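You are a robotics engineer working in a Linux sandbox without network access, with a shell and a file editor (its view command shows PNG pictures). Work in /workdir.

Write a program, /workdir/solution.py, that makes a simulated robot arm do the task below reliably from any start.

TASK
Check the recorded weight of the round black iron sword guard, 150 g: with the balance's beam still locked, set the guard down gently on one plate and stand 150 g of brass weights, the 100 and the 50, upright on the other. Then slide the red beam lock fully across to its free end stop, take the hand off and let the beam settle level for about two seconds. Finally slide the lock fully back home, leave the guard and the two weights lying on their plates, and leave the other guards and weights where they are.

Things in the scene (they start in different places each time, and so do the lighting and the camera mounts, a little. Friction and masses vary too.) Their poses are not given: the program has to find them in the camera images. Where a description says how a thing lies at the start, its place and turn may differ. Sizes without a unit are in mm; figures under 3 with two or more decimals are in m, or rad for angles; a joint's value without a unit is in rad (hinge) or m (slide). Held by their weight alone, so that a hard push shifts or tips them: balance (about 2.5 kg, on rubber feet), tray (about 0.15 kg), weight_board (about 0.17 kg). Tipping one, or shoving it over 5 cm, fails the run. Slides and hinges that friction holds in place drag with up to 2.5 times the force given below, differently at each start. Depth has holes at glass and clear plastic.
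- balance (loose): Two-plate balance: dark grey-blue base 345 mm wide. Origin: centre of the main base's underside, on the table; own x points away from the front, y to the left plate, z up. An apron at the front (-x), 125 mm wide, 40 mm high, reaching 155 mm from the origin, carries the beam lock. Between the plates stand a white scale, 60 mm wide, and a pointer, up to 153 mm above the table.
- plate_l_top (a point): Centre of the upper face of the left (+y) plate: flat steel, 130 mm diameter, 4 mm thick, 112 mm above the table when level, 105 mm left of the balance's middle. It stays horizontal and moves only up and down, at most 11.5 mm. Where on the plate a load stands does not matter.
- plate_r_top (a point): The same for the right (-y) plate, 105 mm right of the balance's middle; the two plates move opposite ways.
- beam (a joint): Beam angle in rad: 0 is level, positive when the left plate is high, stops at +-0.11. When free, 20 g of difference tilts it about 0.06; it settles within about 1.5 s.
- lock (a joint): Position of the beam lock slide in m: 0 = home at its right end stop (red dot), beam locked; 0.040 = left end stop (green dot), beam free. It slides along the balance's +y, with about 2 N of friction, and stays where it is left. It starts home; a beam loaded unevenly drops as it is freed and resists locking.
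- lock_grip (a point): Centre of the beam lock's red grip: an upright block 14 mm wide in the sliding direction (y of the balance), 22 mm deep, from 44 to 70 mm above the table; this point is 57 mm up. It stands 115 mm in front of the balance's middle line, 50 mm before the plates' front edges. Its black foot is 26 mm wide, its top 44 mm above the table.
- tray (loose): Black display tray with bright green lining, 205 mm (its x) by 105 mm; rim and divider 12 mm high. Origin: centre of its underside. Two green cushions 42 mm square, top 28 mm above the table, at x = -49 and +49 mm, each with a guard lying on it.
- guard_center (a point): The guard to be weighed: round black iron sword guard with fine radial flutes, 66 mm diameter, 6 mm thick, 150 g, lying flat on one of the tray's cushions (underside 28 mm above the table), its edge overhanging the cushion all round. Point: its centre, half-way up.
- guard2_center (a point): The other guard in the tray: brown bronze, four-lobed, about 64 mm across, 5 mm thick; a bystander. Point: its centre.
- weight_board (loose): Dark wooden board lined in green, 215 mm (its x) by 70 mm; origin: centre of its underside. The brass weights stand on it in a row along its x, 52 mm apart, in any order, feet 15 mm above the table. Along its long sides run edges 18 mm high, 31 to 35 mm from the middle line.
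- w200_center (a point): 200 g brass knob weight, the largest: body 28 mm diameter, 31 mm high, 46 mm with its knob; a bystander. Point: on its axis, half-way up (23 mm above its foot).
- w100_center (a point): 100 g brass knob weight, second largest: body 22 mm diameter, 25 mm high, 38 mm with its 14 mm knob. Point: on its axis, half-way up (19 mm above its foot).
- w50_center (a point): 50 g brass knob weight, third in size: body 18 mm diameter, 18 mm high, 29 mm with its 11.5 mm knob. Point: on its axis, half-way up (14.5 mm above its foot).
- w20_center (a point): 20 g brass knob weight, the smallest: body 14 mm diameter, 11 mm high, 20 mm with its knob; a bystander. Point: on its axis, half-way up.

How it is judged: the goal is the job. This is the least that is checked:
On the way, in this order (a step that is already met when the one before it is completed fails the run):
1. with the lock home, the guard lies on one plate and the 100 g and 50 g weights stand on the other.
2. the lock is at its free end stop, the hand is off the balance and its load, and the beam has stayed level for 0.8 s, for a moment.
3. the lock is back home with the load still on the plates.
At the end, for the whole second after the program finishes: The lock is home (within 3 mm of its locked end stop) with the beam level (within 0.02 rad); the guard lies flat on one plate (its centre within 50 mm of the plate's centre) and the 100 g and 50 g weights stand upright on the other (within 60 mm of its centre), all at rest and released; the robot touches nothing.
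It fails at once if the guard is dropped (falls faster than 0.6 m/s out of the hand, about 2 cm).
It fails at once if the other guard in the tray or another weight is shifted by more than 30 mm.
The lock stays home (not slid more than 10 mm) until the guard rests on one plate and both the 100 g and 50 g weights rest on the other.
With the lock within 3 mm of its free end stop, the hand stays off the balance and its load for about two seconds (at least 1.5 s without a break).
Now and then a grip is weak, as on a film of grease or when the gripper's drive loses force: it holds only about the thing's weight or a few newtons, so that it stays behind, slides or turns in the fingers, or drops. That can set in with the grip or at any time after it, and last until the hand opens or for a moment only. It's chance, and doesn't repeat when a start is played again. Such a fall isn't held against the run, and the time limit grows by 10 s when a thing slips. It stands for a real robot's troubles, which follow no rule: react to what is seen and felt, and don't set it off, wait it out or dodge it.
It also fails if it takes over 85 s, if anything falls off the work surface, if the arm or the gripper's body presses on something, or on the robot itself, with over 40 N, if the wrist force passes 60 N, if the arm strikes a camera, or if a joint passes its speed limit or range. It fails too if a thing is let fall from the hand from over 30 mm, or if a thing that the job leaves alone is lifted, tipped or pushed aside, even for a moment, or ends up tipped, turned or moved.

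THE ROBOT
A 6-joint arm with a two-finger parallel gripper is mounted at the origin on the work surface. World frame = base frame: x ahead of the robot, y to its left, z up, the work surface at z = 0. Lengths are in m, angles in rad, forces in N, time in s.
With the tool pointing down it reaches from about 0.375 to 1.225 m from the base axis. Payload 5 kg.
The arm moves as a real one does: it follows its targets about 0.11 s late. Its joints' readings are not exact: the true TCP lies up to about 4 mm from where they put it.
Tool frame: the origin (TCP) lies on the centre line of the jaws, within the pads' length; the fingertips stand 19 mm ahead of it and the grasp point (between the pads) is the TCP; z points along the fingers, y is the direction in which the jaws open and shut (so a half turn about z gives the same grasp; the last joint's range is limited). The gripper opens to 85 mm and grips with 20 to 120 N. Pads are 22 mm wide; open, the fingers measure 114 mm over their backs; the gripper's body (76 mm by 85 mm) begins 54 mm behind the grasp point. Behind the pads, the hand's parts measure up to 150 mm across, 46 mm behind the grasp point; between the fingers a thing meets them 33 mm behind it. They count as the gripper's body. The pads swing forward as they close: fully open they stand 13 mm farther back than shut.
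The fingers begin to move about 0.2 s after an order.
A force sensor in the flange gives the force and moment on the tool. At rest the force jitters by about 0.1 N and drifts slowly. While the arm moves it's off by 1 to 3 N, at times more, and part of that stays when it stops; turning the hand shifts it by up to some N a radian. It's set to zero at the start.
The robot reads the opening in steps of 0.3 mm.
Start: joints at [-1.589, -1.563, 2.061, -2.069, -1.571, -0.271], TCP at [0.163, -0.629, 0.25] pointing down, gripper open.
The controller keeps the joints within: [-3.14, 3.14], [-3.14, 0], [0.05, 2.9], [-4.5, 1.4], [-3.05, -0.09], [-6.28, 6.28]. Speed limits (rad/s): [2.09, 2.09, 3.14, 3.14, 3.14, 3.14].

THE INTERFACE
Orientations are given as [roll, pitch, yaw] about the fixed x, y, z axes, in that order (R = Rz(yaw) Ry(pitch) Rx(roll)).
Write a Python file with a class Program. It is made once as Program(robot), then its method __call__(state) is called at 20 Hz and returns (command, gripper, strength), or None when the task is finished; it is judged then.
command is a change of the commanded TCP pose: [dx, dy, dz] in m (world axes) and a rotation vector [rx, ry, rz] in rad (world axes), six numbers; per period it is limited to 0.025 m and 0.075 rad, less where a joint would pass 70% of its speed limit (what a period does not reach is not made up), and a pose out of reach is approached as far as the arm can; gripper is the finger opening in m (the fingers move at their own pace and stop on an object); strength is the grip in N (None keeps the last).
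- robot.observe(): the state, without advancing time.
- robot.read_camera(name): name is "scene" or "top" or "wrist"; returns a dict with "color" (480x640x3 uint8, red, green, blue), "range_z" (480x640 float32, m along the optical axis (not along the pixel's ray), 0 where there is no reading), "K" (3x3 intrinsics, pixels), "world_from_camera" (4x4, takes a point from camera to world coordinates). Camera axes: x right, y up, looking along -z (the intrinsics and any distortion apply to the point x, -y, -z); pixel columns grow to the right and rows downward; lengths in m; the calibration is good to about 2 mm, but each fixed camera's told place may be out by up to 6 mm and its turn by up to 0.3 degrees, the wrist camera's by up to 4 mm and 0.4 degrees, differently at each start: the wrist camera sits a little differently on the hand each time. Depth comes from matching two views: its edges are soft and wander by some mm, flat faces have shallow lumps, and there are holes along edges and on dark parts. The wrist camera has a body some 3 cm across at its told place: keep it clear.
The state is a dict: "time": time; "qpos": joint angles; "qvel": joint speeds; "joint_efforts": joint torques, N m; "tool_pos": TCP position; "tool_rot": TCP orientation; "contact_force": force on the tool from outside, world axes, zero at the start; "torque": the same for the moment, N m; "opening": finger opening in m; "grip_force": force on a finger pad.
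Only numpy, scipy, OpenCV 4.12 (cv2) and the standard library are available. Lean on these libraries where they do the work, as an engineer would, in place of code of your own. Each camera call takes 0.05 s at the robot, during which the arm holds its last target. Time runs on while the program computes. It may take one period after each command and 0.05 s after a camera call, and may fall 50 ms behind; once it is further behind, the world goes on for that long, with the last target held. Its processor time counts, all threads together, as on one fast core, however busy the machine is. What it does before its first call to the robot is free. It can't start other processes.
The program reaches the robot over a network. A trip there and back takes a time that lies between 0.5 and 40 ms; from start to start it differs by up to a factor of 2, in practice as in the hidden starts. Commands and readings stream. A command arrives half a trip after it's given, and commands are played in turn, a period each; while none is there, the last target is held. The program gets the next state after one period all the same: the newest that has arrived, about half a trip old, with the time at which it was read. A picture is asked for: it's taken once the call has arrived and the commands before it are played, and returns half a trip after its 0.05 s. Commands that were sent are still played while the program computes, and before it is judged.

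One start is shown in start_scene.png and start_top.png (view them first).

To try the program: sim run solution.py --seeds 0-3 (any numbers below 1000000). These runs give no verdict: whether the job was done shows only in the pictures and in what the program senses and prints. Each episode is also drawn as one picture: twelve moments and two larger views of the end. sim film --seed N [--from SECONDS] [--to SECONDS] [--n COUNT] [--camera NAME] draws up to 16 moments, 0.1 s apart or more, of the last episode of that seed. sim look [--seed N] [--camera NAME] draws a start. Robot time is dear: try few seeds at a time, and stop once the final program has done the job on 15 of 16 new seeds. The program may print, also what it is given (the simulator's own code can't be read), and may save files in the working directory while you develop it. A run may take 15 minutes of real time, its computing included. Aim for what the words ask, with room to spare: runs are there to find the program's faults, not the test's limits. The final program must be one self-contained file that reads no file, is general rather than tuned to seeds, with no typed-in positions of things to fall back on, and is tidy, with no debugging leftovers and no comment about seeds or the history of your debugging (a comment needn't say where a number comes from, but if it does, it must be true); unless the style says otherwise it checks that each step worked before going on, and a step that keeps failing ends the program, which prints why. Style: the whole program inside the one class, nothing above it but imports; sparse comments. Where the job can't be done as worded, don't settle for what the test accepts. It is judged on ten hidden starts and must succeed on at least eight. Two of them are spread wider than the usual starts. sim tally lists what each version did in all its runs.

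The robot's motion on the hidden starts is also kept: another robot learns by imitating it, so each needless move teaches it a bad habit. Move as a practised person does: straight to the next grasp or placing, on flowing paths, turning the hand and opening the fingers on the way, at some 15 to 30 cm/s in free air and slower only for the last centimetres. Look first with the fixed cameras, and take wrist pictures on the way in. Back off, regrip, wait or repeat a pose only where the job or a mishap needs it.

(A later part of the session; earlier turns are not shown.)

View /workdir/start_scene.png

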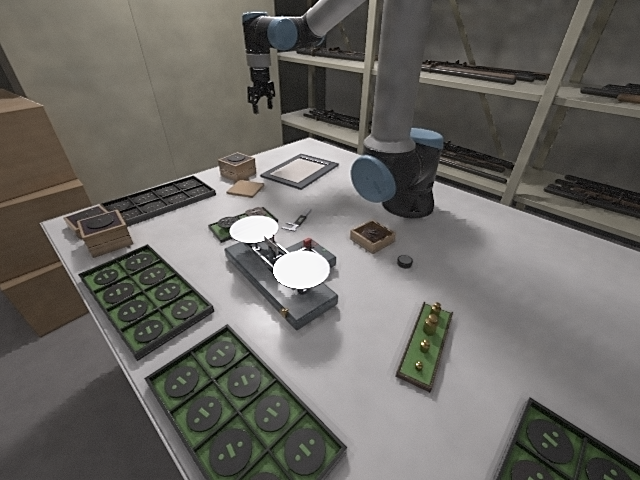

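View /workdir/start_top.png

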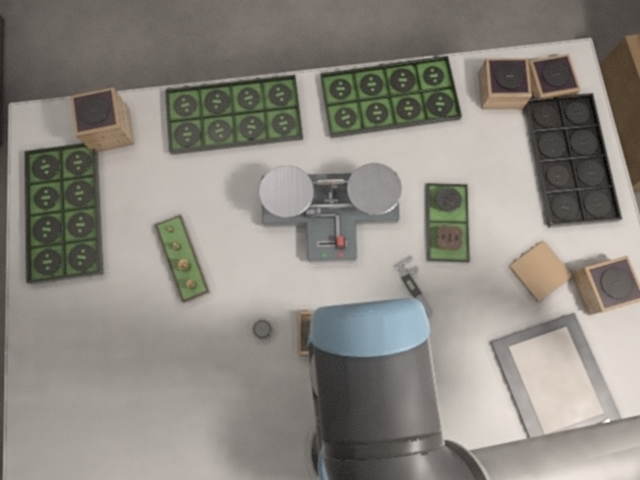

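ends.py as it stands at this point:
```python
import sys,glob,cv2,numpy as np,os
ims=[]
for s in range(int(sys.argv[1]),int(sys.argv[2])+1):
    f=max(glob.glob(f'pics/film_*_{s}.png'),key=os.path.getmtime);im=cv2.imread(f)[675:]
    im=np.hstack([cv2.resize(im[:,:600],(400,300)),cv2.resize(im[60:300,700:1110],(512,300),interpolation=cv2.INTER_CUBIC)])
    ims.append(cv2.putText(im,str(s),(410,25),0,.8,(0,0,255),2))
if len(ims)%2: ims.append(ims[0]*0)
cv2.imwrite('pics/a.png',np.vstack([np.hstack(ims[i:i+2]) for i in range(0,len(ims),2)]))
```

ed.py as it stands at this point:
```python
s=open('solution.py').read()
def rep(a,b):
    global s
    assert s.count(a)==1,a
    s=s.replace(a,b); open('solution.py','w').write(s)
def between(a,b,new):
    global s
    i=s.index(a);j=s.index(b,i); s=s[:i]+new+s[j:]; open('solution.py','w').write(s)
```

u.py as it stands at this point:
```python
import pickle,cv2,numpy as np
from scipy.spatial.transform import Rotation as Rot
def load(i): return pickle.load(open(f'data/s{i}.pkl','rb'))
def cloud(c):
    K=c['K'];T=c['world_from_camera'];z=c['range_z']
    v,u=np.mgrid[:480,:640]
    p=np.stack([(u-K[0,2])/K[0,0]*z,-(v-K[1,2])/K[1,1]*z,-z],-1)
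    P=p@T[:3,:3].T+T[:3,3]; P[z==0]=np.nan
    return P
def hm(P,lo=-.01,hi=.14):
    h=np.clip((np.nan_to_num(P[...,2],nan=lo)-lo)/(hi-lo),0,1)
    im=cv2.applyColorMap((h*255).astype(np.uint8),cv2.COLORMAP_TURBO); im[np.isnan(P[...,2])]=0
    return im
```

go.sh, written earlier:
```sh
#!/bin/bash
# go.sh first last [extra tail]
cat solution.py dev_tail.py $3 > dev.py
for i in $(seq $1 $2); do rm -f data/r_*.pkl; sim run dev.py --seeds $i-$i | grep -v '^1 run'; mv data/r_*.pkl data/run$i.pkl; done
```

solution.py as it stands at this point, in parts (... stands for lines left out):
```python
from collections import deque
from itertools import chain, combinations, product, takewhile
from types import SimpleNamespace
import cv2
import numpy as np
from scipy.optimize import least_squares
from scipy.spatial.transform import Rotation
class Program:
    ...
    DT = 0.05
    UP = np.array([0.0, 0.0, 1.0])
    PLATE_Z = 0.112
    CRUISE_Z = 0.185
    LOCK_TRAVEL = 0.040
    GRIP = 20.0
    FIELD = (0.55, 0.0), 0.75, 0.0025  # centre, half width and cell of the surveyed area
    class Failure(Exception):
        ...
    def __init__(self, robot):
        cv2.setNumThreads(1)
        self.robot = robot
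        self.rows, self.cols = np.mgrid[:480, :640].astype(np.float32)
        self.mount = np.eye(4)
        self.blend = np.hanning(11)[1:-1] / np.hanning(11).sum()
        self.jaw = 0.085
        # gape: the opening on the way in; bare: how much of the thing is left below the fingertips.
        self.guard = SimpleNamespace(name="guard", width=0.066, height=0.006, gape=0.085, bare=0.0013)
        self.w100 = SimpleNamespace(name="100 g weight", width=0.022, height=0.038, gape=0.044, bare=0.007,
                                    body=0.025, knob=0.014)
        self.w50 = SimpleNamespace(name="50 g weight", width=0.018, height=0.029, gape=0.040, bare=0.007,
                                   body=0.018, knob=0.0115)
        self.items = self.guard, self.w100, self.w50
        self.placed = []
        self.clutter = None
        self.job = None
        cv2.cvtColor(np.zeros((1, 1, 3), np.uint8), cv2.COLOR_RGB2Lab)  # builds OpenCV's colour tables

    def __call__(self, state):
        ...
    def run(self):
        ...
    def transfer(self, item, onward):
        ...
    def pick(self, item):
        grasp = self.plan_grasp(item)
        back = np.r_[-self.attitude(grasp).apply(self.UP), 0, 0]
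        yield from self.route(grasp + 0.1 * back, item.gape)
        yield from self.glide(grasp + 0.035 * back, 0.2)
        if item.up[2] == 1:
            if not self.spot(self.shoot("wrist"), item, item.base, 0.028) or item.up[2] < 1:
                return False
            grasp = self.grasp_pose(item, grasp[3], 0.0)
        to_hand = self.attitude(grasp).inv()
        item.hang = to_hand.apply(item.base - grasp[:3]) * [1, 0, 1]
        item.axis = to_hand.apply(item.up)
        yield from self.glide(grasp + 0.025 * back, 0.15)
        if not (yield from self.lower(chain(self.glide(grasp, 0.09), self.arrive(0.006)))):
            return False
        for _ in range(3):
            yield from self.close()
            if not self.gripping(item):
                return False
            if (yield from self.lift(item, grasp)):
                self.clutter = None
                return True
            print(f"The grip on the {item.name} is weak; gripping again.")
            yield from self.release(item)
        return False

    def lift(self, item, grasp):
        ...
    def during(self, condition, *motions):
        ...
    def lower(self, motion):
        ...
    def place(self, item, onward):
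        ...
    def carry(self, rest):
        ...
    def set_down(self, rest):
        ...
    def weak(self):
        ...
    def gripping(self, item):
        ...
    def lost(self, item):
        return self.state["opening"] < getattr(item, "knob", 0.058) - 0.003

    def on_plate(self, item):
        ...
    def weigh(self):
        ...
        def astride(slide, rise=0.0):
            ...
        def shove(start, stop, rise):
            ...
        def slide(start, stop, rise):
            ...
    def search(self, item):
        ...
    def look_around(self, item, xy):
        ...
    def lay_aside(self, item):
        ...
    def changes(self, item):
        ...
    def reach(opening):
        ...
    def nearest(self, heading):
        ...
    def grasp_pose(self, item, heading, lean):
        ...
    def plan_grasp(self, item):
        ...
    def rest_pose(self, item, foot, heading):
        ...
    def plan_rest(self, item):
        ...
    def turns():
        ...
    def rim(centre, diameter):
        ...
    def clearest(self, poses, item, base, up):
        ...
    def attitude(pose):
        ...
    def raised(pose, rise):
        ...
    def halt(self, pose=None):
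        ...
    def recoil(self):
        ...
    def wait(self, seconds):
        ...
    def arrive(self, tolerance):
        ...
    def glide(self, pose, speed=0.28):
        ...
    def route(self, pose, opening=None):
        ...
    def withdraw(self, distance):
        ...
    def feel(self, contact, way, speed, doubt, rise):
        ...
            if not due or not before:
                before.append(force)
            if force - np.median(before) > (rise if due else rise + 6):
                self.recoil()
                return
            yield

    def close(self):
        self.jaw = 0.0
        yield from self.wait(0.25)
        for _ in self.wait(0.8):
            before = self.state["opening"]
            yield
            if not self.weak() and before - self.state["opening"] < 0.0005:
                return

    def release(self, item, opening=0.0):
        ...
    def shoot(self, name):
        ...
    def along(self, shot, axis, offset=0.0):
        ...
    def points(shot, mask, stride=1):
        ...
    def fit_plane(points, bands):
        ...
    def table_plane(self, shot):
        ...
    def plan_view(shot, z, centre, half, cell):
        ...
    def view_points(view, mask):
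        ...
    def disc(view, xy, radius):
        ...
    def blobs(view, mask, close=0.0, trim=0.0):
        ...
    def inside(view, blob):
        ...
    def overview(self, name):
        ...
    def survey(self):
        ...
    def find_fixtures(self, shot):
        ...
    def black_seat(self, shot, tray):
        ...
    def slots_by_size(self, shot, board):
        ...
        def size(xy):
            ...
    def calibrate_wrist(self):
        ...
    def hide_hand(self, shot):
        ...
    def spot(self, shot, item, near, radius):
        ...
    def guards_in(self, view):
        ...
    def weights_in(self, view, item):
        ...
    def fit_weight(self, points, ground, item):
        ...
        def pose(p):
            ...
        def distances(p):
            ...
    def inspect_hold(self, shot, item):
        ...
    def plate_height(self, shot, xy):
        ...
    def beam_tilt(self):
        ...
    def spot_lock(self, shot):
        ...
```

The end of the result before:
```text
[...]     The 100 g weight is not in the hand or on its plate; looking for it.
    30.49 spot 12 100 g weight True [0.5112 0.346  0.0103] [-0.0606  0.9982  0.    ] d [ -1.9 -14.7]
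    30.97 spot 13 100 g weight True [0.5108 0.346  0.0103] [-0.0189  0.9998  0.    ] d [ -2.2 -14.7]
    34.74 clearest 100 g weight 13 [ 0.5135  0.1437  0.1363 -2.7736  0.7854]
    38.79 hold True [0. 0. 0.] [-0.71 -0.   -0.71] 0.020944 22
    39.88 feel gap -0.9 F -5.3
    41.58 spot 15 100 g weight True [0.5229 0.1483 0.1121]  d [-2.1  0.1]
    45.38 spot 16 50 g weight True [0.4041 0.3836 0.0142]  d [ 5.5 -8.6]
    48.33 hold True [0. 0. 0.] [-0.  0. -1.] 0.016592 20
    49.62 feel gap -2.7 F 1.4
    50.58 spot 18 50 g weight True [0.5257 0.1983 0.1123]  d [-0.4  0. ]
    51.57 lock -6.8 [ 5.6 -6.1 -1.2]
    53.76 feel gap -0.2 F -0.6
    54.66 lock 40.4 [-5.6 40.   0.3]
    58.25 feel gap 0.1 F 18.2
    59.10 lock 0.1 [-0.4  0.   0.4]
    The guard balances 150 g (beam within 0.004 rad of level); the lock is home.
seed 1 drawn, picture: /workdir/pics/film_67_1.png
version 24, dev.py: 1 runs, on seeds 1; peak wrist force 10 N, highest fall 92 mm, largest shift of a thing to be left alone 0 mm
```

```bash
cd /workdir; sim run solution.py --seeds 300-307 | grep -v -e drawn -e printed; python3 ends.py 300 307; sim tally | tail -1
```

View /workdir/pics/a.png

```text
seed 300: ran (30.72 s, 0.05 s of it while the program computed)
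  peaks (forces smoothed over 0.04 s; joint_speed as a share of its limit): {'wrist_N': 8.34, 'joint_speed': 0.26}
    The guard balances 150 g (beam within 0.000 rad of level); the lock is home.
seed 301: ran (32.11 s)
  peaks (forces smoothed over 0.04 s; joint_speed as a share of its limit): {'wrist_N': 12.43, 'joint_speed': 0.26}
    The grip on the 100 g weight is weak; gripping again.
    The guard balances 150 g (beam within 0.010 rad of level); the lock is home.
seed 302: ran (31.11 s)
  peaks (forces smoothed over 0.04 s; joint_speed as a share of its limit): {'wrist_N': 8.22, 'joint_speed': 0.33}
    The grip on the 100 g weight is weak; gripping again.
    The guard balances 150 g (beam within 0.009 rad of level); the lock is home.
seed 303: ran (30.56 s)
  peaks (forces smoothed over 0.04 s; joint_speed as a share of its limit): {'wrist_N': 10.38, 'joint_speed': 0.28}
    The guard balances 150 g (beam within 0.004 rad of level); the lock is home.
seed 304: ran (30.33 s, 0.07 s of it while the program computed)
  peaks (forces smoothed over 0.04 s; joint_speed as a share of its limit): {'wrist_N': 11.58, 'joint_speed': 0.38}
    The guard balances 150 g (beam within 0.007 rad of level); the lock is home.
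seed 305: ran (31.26 s)
  peaks (forces smoothed over 0.04 s; joint_speed as a share of its limit): {'wrist_N': 11.68, 'joint_speed': 0.23}
    The guard balances 150 g (beam within 0.003 rad of level); the lock is home.
seed 306: ran (31.69 s)
  peaks (forces smoothed over 0.04 s; joint_speed as a share of its limit): {'wrist_N': 13.71, 'joint_speed': 0.26}
    The guard balances 150 g (beam within 0.008 rad of level); the lock is home.
seed 307: ran (33.57 s)
  peaks (forces smoothed over 0.04 s; joint_speed as a share of its limit): {'wrist_N': 13.84, 'joint_speed': 0.24}
    The guard slipped as it was lifted; trying again.
    The guard balances 150 g (beam within 0.008 rad of level); the lock is home.
8 run
version 25, solution.py as it stands: 8 runs, on seeds 300-307; peak wrist force 14 N, highest fall 0 mm, largest shift of a thing to be left alone 11 mm
```

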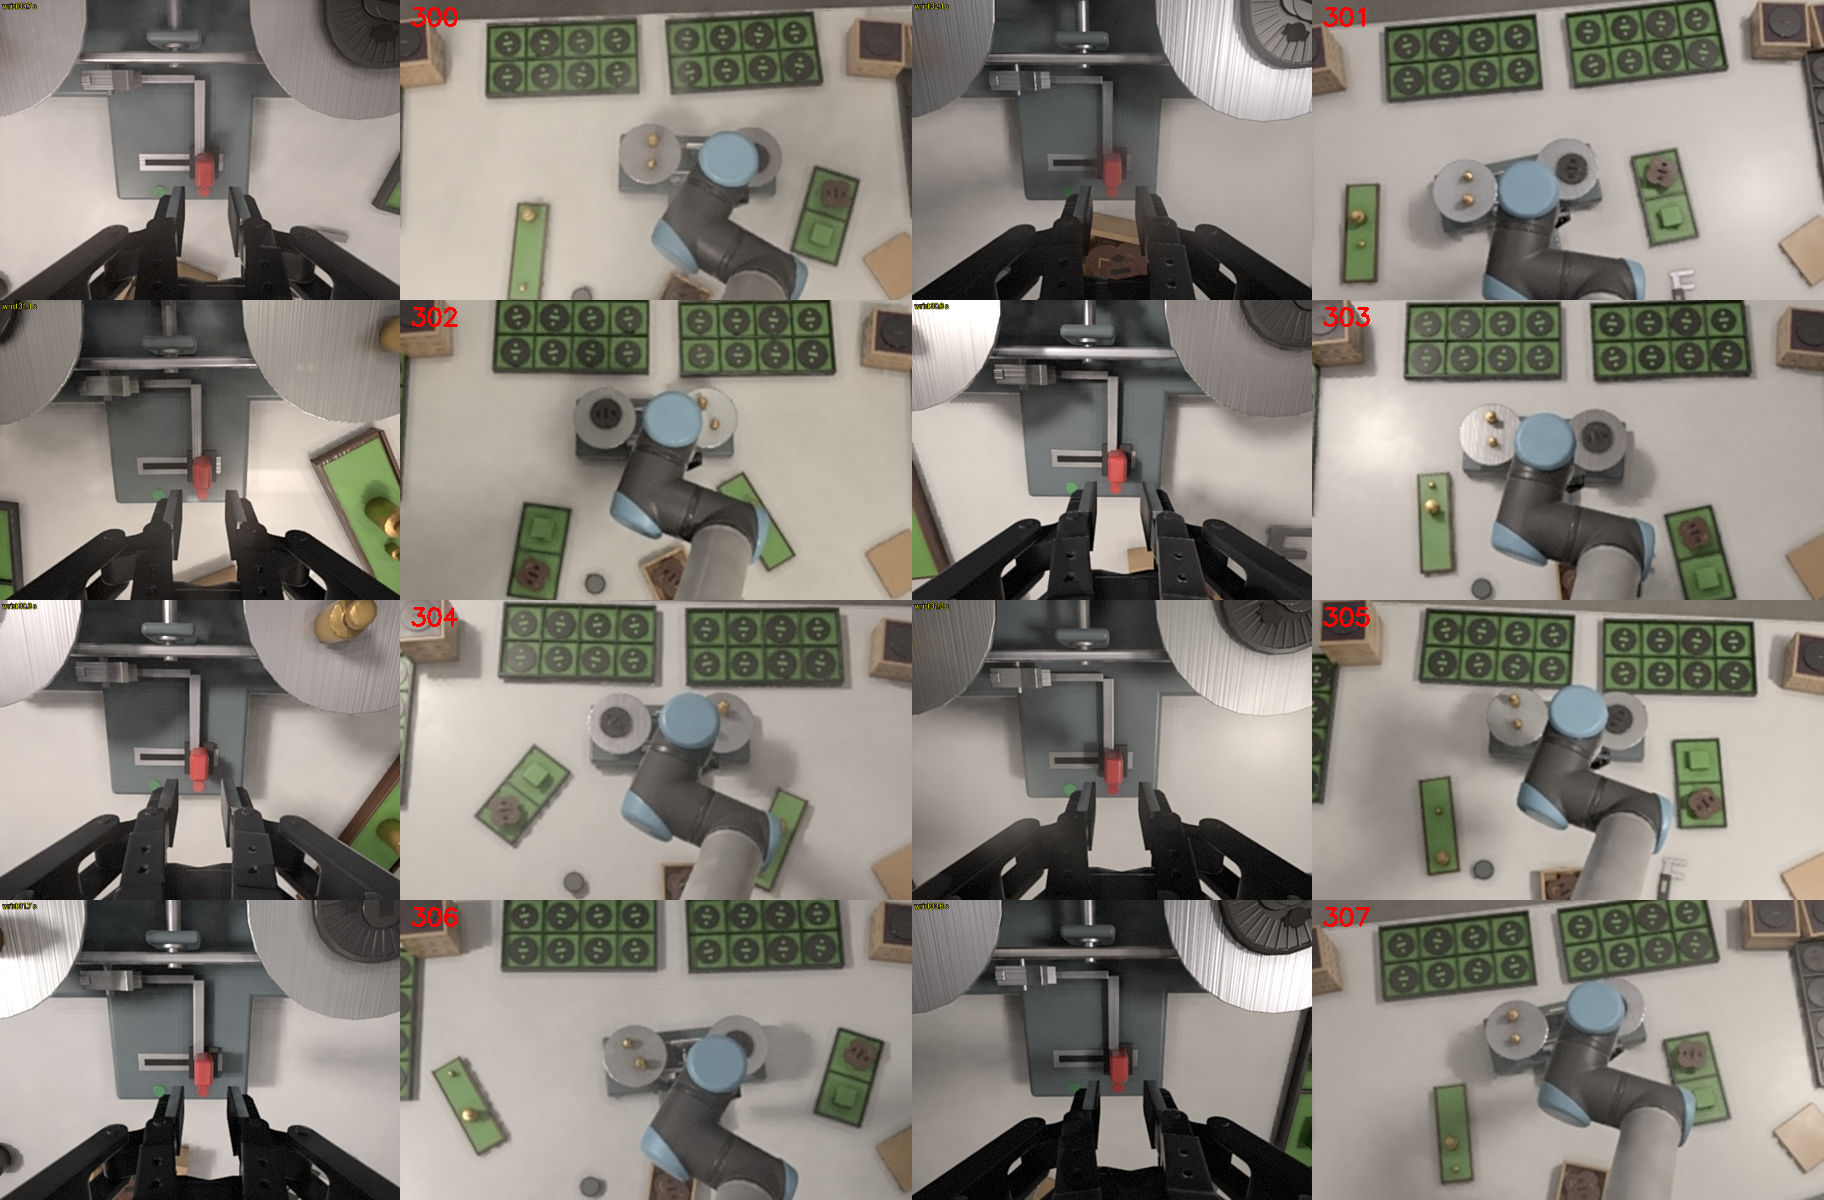

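```bash
cd /workdir; cat > reg.py <<'E'
import cv2,numpy as np,sys,glob,os,subprocess
from scipy.optimize import least_squares
from scipy.ndimage import map_coordinates as mc
def hp(x):
    g=np.log(cv2.cvtColor(x,cv2.COLOR_BGR2GRAY).astype(np.float32)+10);return (cv2.GaussianBlur(g,(0,0),1)-cv2.GaussianBlur(g,(0,0),4)).astype(float)
def W(u,v): return v+.3-2.55*(v-240)/320,u-3.4-2.55*(u-320)/320
for s in range(int(sys.argv[1]),int(sys.argv[2])+1):
    f=subprocess.check_output(f'sim look --seed {s} --camera top',shell=True,text=True).split()[-1]
    a=cv2.imread(f);b=cv2.resize(cv2.imread(max(glob.glob(f'pics/film_*_{s}.png'),key=os.path.getmtime))[675:,600:],(640,480),interpolation=cv2.INTER_CUBIC)
    A,B=hp(a),hp(b)
    g=cv2.morphologyEx(np.uint8(cv2.cvtColor(a,cv2.COLOR_BGR2Lab)[...,1]<122),cv2.MORPH_CLOSE,np.ones((5,5)));out=[]
    for c in cv2.findContours(g,0,1)[0]:
        r=cv2.minAreaRect(c);L,Wd=max(r[1]),min(r[1])
        if 65<L<100 and 18<Wd<50:
            v,u=np.nonzero(cv2.polylines(np.zeros((480,640),np.uint8),[np.int32(cv2.boxPoints(r))],True,1,6));x,y=r[0]
            q=min((least_squares(lambda q:mc(B,W(u+q[0]-q[2]*(v-y)/57.3,v+q[1]+q[2]*(u-x)/57.3),order=1)-A[v,u],np.array(p0),diff_step=1e-2,loss='soft_l1',f_scale=.05) for p0 in ([.1,.1,.1],[2,.1,2],[-2,.1,2],[2,.1,-2],[-2,.1,-2])),key=lambda r:r.cost).x
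            out.append('%s x%d (%4.1f %4.1f)mm %4.1fdeg'%('tray ' if Wd>32 else 'board',x,*q[:2]*2.45,q[2]))
    print(s,*sorted(out),sep='  | ')
E
python3 reg.py 300 307; sim film --seed 307 --from 2.9 --to 5.9 --n 16 --camera wrist
```

View /workdir/pics/part_4_307.png

```text
300  | board x217 (-0.0 -0.0)mm -0.0deg  | tray  x474 (-0.1 -0.3)mm  0.2deg
301  | board x149 (-0.3 -0.2)mm  0.2deg  | tray  x411 ( 0.4 -0.3)mm -0.2deg
302  | board x414 (-0.0 -0.2)mm -0.0deg  | tray  x227 (-0.0 -0.4)mm -0.0deg  | tray  x377 (21.0  5.0)mm -9.1deg
303  | board x213 (-0.1 -0.2)mm  0.0deg  | tray  x441 ( 0.4 -0.4)mm -0.4deg
304  | board x430 (-0.5 -0.2)mm  0.2deg
305  | board x217 ( 0.7 -0.5)mm  0.1deg  | tray  x441 ( 0.3 -0.1)mm  0.1deg
306  | board x166 (-0.2 -0.1)mm  0.1deg  | board x83 (-0.1 -0.0)mm  0.3deg  | tray  x494 ( 0.1 -0.1)mm -0.1deg
307  | board x229 ( 0.7 -0.3)mm  0.1deg  | tray  x437 ( 5.2 -2.4)mm -2.6deg
picture: /workdir/pics/part_4_307.png
```

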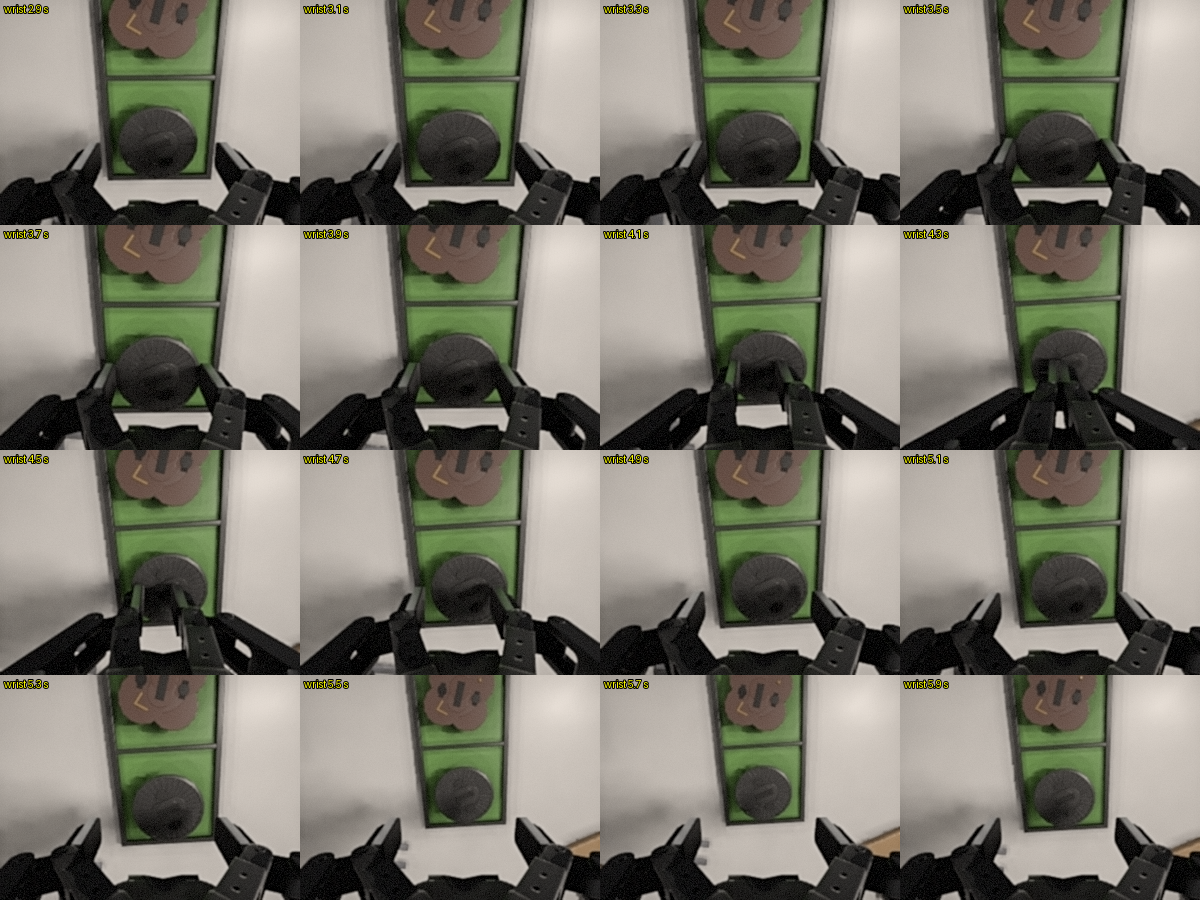

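```bash
cd /workdir; python3 - <<'E'
from ed import *
between("        # gape: the opening","        self.items =",'''        # gape: the opening on the way in. shut: the opening ordered to grip, wide enough that the fingers
        # do not rake over a thing that slips out. bare: how much of it is left below the fingertips.
        self.guard = SimpleNamespace(name="guard", width=0.066, height=0.006, gape=0.085, shut=0.059, bare=0.0013)
        self.w100 = SimpleNamespace(name="100 g weight", width=0.022, height=0.038, body=0.025, knob=0.014,
                                    gape=0.044, shut=0.009, bare=0.007)
        self.w50 = SimpleNamespace(name="50 g weight", width=0.018, height=0.029, body=0.018, knob=0.0115,
                                   gape=0.040, shut=0.0065, bare=0.007)
''')
rep('getattr(item, "knob", 0.058) - 0.003','item.shut + 0.002')
rep("yield from self.close()","yield from self.close(item)")
rep('''    def close(self):
        self.jaw = 0.0
''','''    def close(self, item):
        self.jaw = item.shut
''')
E
cat > t.py <<'E'

Dev=Program
class Program(Dev):
    n=0
    def lift(s,item,grasp):
        if item is s.guard and not s.n:
            s.n=1; s.say('slide up'); s.jaw=.068; yield from s.wait(.4); yield from s.glide(s.raised(grasp,.0042),.03); yield from s.wait(.5)
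            s.jaw=item.shut; yield from s.wait(.05)
            yield from s.glide(s.raised(grasp,.05),.05); return True
        return (yield from Dev.lift(s,item,grasp))
E
./go.sh 307 307 t.py; sim tally | tail -2 | head -1;  python3 - <<'E'
from u import *
np.set_printoptions(suppress=True,linewidth=200,precision=4)
log,pics=pickle.load(open(f'data/run307.pkl','rb'))
print(log[(log[:,0]>3.2)&(log[:,0]<5.8)][::2][:,[0,8,11,12,13,14]])
E
```

```text
seed 307: ran (36.02 s)
  peaks (forces smoothed over 0.04 s; joint_speed as a share of its limit): {'wrist_N': 16.63, 'joint_speed': 0.24}
  printed:
    2.22 spot 2 guard True [ 0.4661 -0.2897  0.0272]  d [-0.2 -3.5]
    3.51 slide up
    The guard slipped as it was lifted; trying again.
    6.61 spot 3 guard True [ 0.4659 -0.2926  0.0271]  d [-0.2 -2.9]
    The grip on the guard is weak; gripping again.
    11.05 hold True [ 0.  -0.   0.6] [ 0.  0. -1.] 0.06392 22
    12.30 feel gap -2.5 F 0.7
    13.30 spot 5 guard True [ 0.663  -0.1204  0.1098]  d [-0.7 -0.3]
    15.05 spot 6 100 g weight True [0.5347 0.2331 0.0145]  d [ -5.8 -18.2]
    17.94 hold True [0. 0. 0.] [ 0.  0. -1.] 0.020944 21
    19.03 feel gap -0.9 F 0.5
    19.98 spot 8 100 g weight True [0.6661 0.0868 0.1134]  d [ 0.3 -0.5]
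    21.13 spot 9 50 g weight True [0.4848 0.2411 0.0145]  d [ -3.7 -10.2]
    23.93 hold True [0. 0. 0.] [ 0.  0. -1.] 0.016592 20
    25.23 feel gap -2.7 F 1.2
    26.18 spot 11 50 g weight True [0.6164 0.0871 0.1112]  d [ 0.2 -0.6]
    27.02 lock -5.6 [ 2.6 -5.3 -0.9]
    29.22 feel gap -0.2 F 10.5
    30.17 lock 40.0 [-4.1 39.8  0.2]
    33.75 feel gap -0.0 F 4.0
    34.60 lock 0.2 [0.6 0.2 0.2]
    The guard balances 150 g (beam within 0.008 rad of level); the lock is home.
seed 307 drawn, picture: /workdir/pics/film_76_307.png
version 26, dev.py: 1 runs, on seeds 307; peak wrist force 17 N, highest fall 0 mm, largest shift of a thing to be left alone 3 mm
[[ 3.2083  0.0412 -0.0358  0.0849  0.      0.059 ]
 [ 3.3083  0.041   0.7963  0.0783  0.      0.059 ]
 [ 3.4083  0.041  11.6849  0.0647 18.45    0.059 ]
 [ 3.5083  0.0411  5.2194  0.0642 20.7619  0.068 ]
 [ 3.6083  0.0411  5.0045  0.0642 20.7979  0.068 ]
 [ 3.7083  0.0411  5.2055  0.0642 20.8067  0.068 ]
 [ 3.8083  0.041  -0.1419  0.068   0.      0.068 ]
 [ 3.9083  0.0409  0.4211  0.068   0.      0.068 ]
 [ 4.0083  0.0409  0.4229  0.068   0.      0.068 ]
 [ 4.1083  0.041   0.6302  0.068   0.      0.068 ]
 [ 4.2083  0.0416 -0.0923  0.068   0.      0.068 ]
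 [ 4.3083  0.0428 -0.0821  0.068   0.      0.068 ]
 [ 4.4083  0.0441 -0.1672  0.068   0.      0.068 ]
 [ 4.5083  0.0449  0.1411  0.068   0.      0.068 ]
 [ 4.6083  0.0451 -0.4093  0.068   0.      0.059 ]
 [ 4.7083  0.0451 -0.409   0.068   0.      0.059 ]
 [ 4.8083  0.0453 -0.4858  0.0675  0.      0.059 ]
 [ 4.9083  0.0468  6.4798  0.0593  3.9914  0.059 ]
 [ 5.0083  0.0488 -0.6457  0.059   0.      0.059 ]
 [ 5.1083  0.0527 -0.8358  0.059   0.      0.059 ]
 [ 5.2083  0.0574 -0.6841  0.059   0.      0.059 ]
 [ 5.3083  0.0622 -0.5952  0.059   0.      0.059 ]
 [ 5.4083  0.067  -0.107   0.059   0.      0.059 ]
 [ 5.5083  0.0718 -0.5129  0.059   0.      0.059 ]
 [ 5.6083  0.0767 -1.1392  0.059   0.      0.085 ]
 [ 5.7083  0.0803 -0.2363  0.059   0.      0.085 ]]
```

```bash
cd /workdir; python3 - <<'E'
from ed import *
rep("self.glide(grasp + 0.025 * back, 0.15)","self.glide(grasp + 0.03 * back, 0.15)")
rep("self.glide(grasp, 0.09), self.arrive(0.006)","self.glide(grasp, 0.1), self.arrive(0.006)")
E
sim run solution.py --seeds 400-407 | grep -v -e drawn -e printed; python3 ends.py 400 407; sim tally | tail -1
```

View /workdir/pics/a.png

```text
seed 400: ran (30.71 s)
  peaks (forces smoothed over 0.04 s; joint_speed as a share of its limit): {'wrist_N': 11.28, 'joint_speed': 0.39}
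    The guard balances 150 g (beam within 0.001 rad of level); the lock is home.
seed 401: ran (30.17 s)
  peaks (forces smoothed over 0.04 s; joint_speed as a share of its limit): {'wrist_N': 10.74, 'joint_speed': 0.23}
    The guard balances 150 g (beam within 0.003 rad of level); the lock is home.
seed 402: ran (30.55 s, 0.06 s of it while the program computed)
  peaks (forces smoothed over 0.04 s; joint_speed as a share of its limit): {'wrist_N': 10.09, 'joint_speed': 0.22}
    The guard balances 150 g (beam within 0.001 rad of level); the lock is home.
seed 403: ran (30.63 s)
  peaks (forces smoothed over 0.04 s; joint_speed as a share of its limit): {'wrist_N': 14.49, 'joint_speed': 0.28}
    The guard balances 150 g (beam within 0.000 rad of level); the lock is home.
seed 404: ran (29.71 s)
  peaks (forces smoothed over 0.04 s; joint_speed as a share of its limit): {'wrist_N': 14.4, 'joint_speed': 0.43}
    The guard balances 150 g (beam within 0.002 rad of level); the lock is home.
seed 405: ran (31.07 s, 0.05 s of it while the program computed)
  peaks (forces smoothed over 0.04 s; joint_speed as a share of its limit): {'wrist_N': 11.73, 'joint_speed': 0.35}
    The guard balances 150 g (beam within 0.007 rad of level); the lock is home.
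seed 406: ran (30.41 s, 0.05 s of it while the program computed)
  peaks (forces smoothed over 0.04 s; joint_speed as a share of its limit): {'wrist_N': 13.24, 'joint_speed': 0.27}
    The guard balances 150 g (beam within 0.004 rad of level); the lock is home.
seed 407: ran (31.32 s, 0.06 s of it while the program computed)
  peaks (forces smoothed over 0.04 s; joint_speed as a share of its limit): {'wrist_N': 15.62, 'joint_speed': 0.28}
    The guard balances 150 g (beam within 0.000 rad of level); the lock is home.
8 run
version 27, solution.py as it stands: 8 runs, on seeds 400-407; peak wrist force 16 N, highest fall 0 mm, largest shift of a thing to be left alone 2 mm
```

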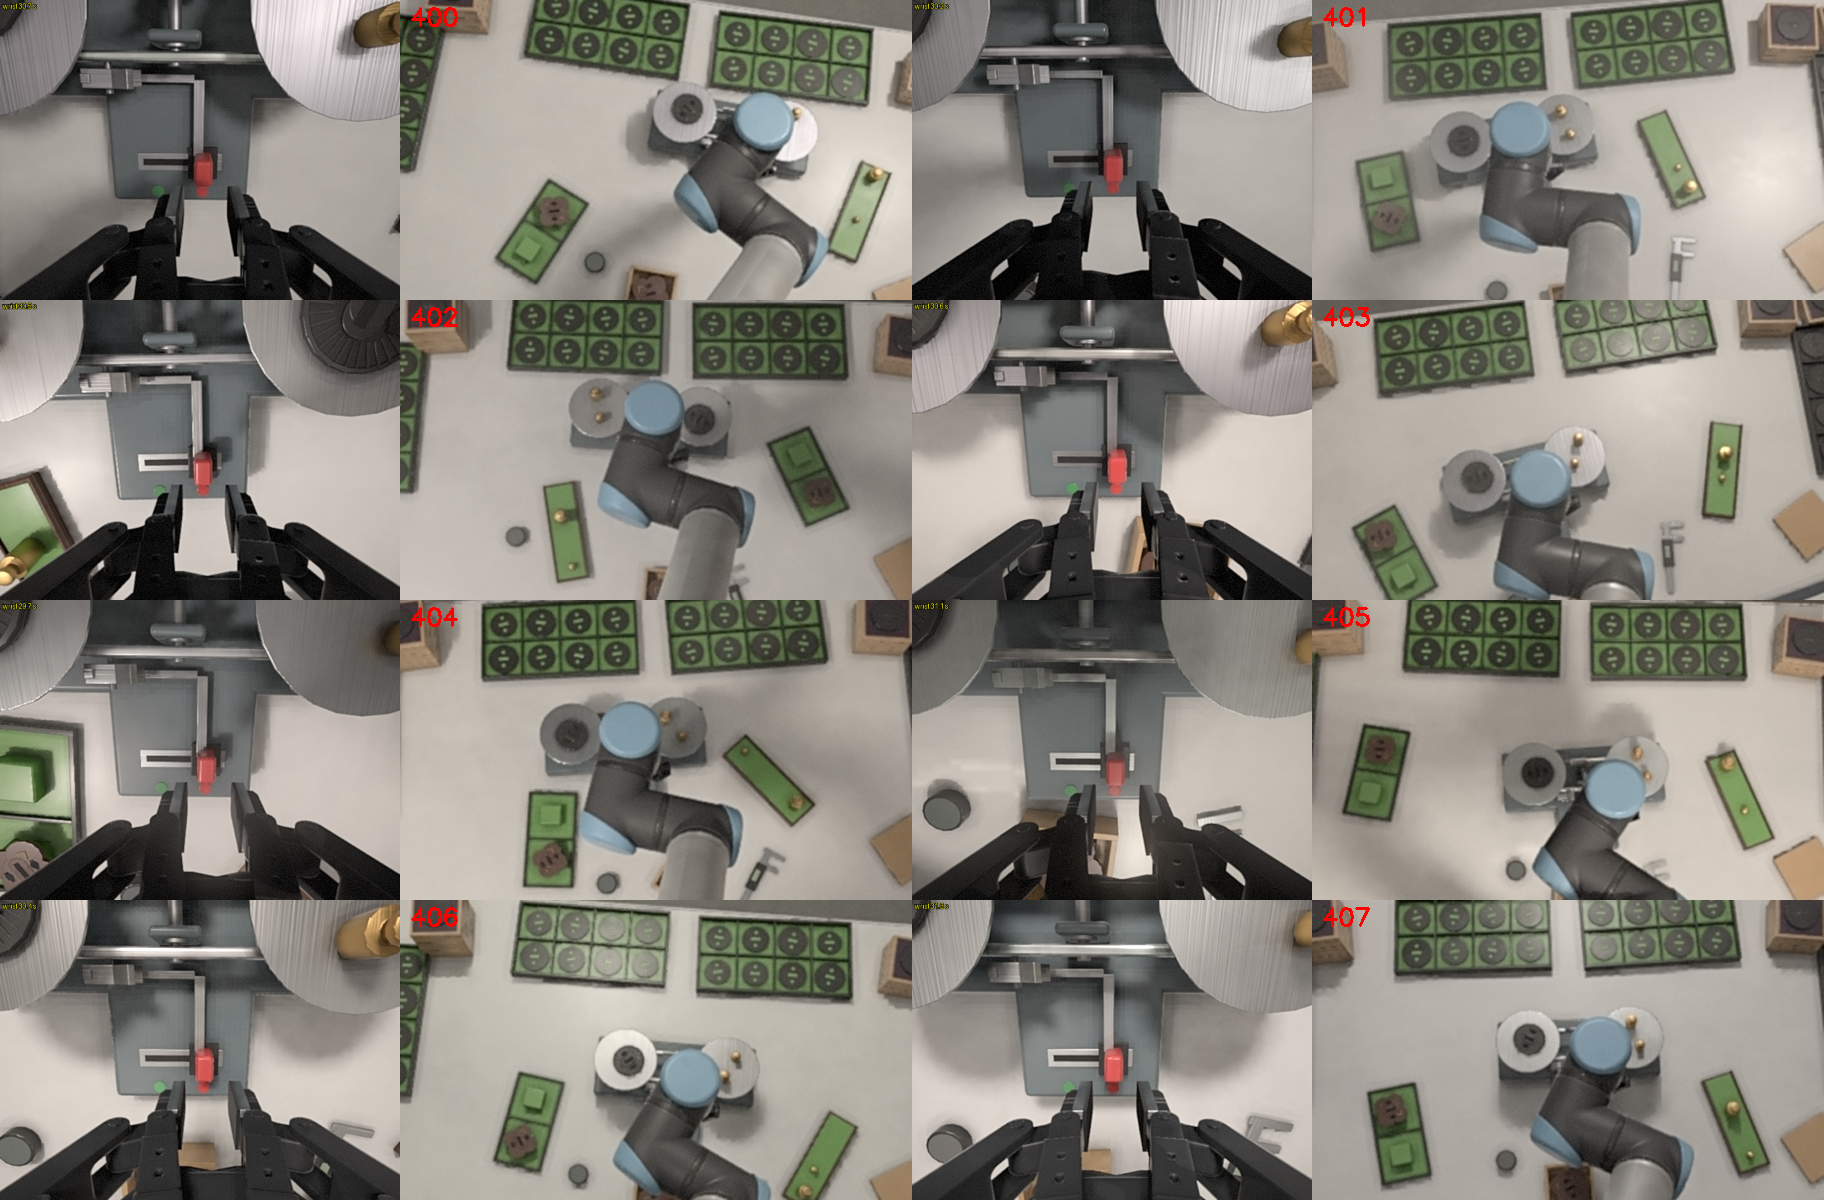

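```bash
cd /workdir; sim run solution.py --seeds 408-415 | grep -v -e drawn -e printed; python3 ends.py 408 415; sim tally | tail -1; grep -n "#" solution.py; awk 'length>120' solution.py
```

View /workdir/pics/a.png

```text
seed 408: ran (30.34 s)
  peaks (forces smoothed over 0.04 s; joint_speed as a share of its limit): {'wrist_N': 11.51, 'joint_speed': 0.37}
    The guard balances 150 g (beam within 0.007 rad of level); the lock is home.
seed 409: ran (30.42 s, 0.05 s of it while the program computed)
  peaks (forces smoothed over 0.04 s; joint_speed as a share of its limit): {'wrist_N': 11.79, 'joint_speed': 0.28}
    The guard balances 150 g (beam within 0.010 rad of level); the lock is home.
seed 410: ran (31.88 s)
  peaks (forces smoothed over 0.04 s; joint_speed as a share of its limit): {'wrist_N': 12.44, 'joint_speed': 0.24}
    The guard balances 150 g (beam within 0.008 rad of level); the lock is home.
seed 411: ran (30.2 s)
  peaks (forces smoothed over 0.04 s; joint_speed as a share of its limit): {'wrist_N': 12.9, 'joint_speed': 0.24}
    The guard balances 150 g (beam within 0.007 rad of level); the lock is home.
seed 412: ran (30.56 s)
  peaks (forces smoothed over 0.04 s; joint_speed as a share of its limit): {'wrist_N': 12.6, 'joint_speed': 0.25}
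    The guard balances 150 g (beam within 0.002 rad of level); the lock is home.
seed 413: ran (30.05 s)
  peaks (forces smoothed over 0.04 s; joint_speed as a share of its limit): {'wrist_N': 8.56, 'joint_speed': 0.24}
    The guard balances 150 g (beam within 0.001 rad of level); the lock is home.
seed 414: ran (30.86 s)
  peaks (forces smoothed over 0.04 s; joint_speed as a share of its limit): {'wrist_N': 12.23, 'joint_speed': 0.36}
    The guard balances 150 g (beam within 0.001 rad of level); the lock is home.
seed 415: ran (34.78 s)
  peaks (forces smoothed over 0.04 s; joint_speed as a share of its limit): {'wrist_N': 8.3, 'joint_speed': 0.25}
    The grip on the 50 g weight is weak; gripping again.
    The grip on the 50 g weight is weak; gripping again.
    The guard balances 150 g (beam within 0.005 rad of level); the lock is home.
8 run
version 27, solution.py as it stands: 16 runs, on seeds 400-415; peak wrist force 16 N, highest fall 0 mm, largest shift of a thing to be left alone 2 mm
26:    FIELD = (0.55, 0.0), 0.75, 0.0025  # centre, half width and cell of the surveyed area
38:        # gape: the opening on the way in. shut: the opening ordered to grip, wide enough that the fingers
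39:        # do not rake over a thing that slips out. bare: how much of it is left below the fingertips.
49:        cv2.cvtColor(np.zeros((1, 1, 3), np.uint8), cv2.COLOR_RGB2Lab)  # builds OpenCV's colour tables
65:        # Averaging the recent goals rounds the corners and eases starts and stops.
73:    # ---- The job ----
200:        # Once the grip has given way, the thing may hang lower than it was seen to.
265:    # ---- Mishaps ----
316:        # The table has no give, so the weight is let go just short of it.
331:    # ---- Choosing poses ----
345:            # One corner of the pads just clears the ground now, the other the plate once it is stood up.
418:    # ---- Motion ----
500:    # ---- Pictures ----
584:    # ---- Fixed cameras ----
656:    # ---- Wrist camera ----
742:            # The second try is for a weight hemmed in by higher things.
748:                # A small weight standing is about as high as a larger one lying.
```

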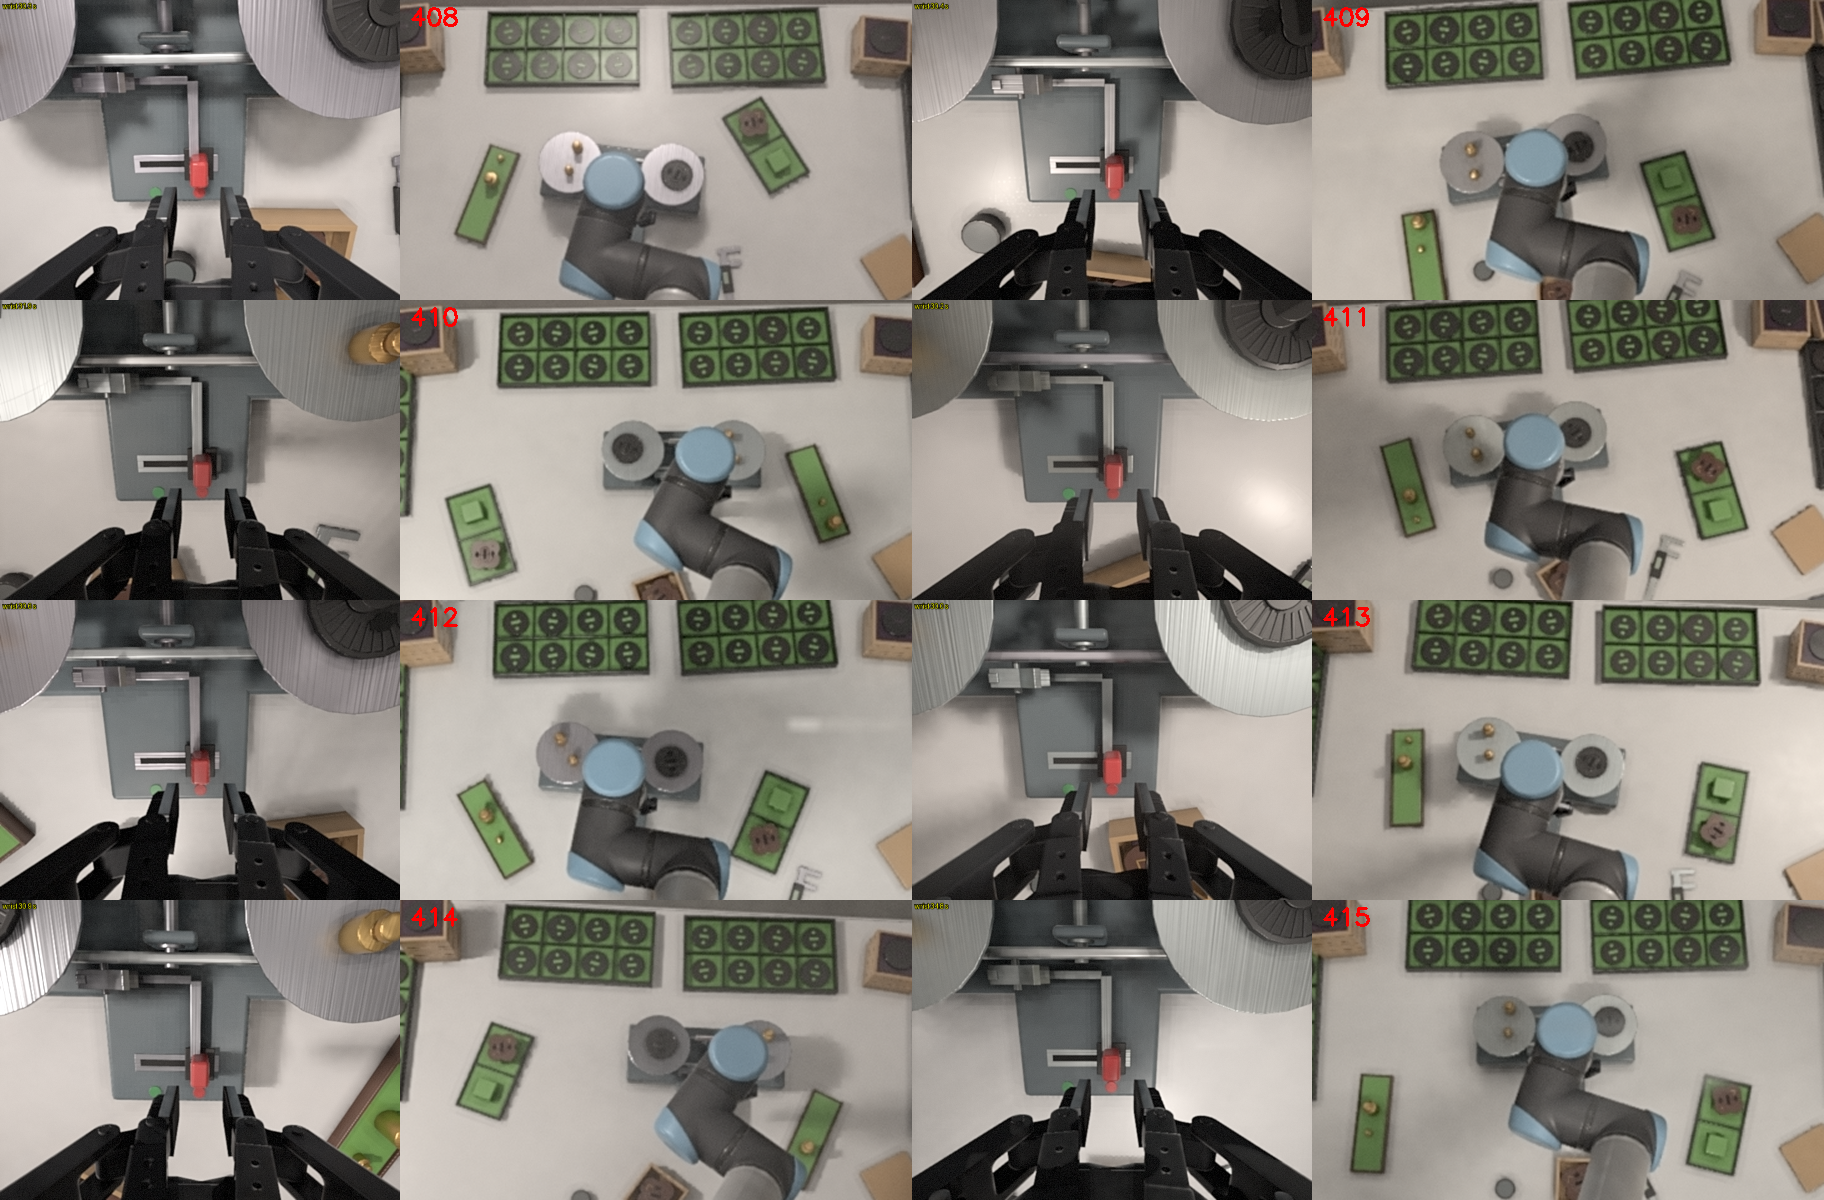

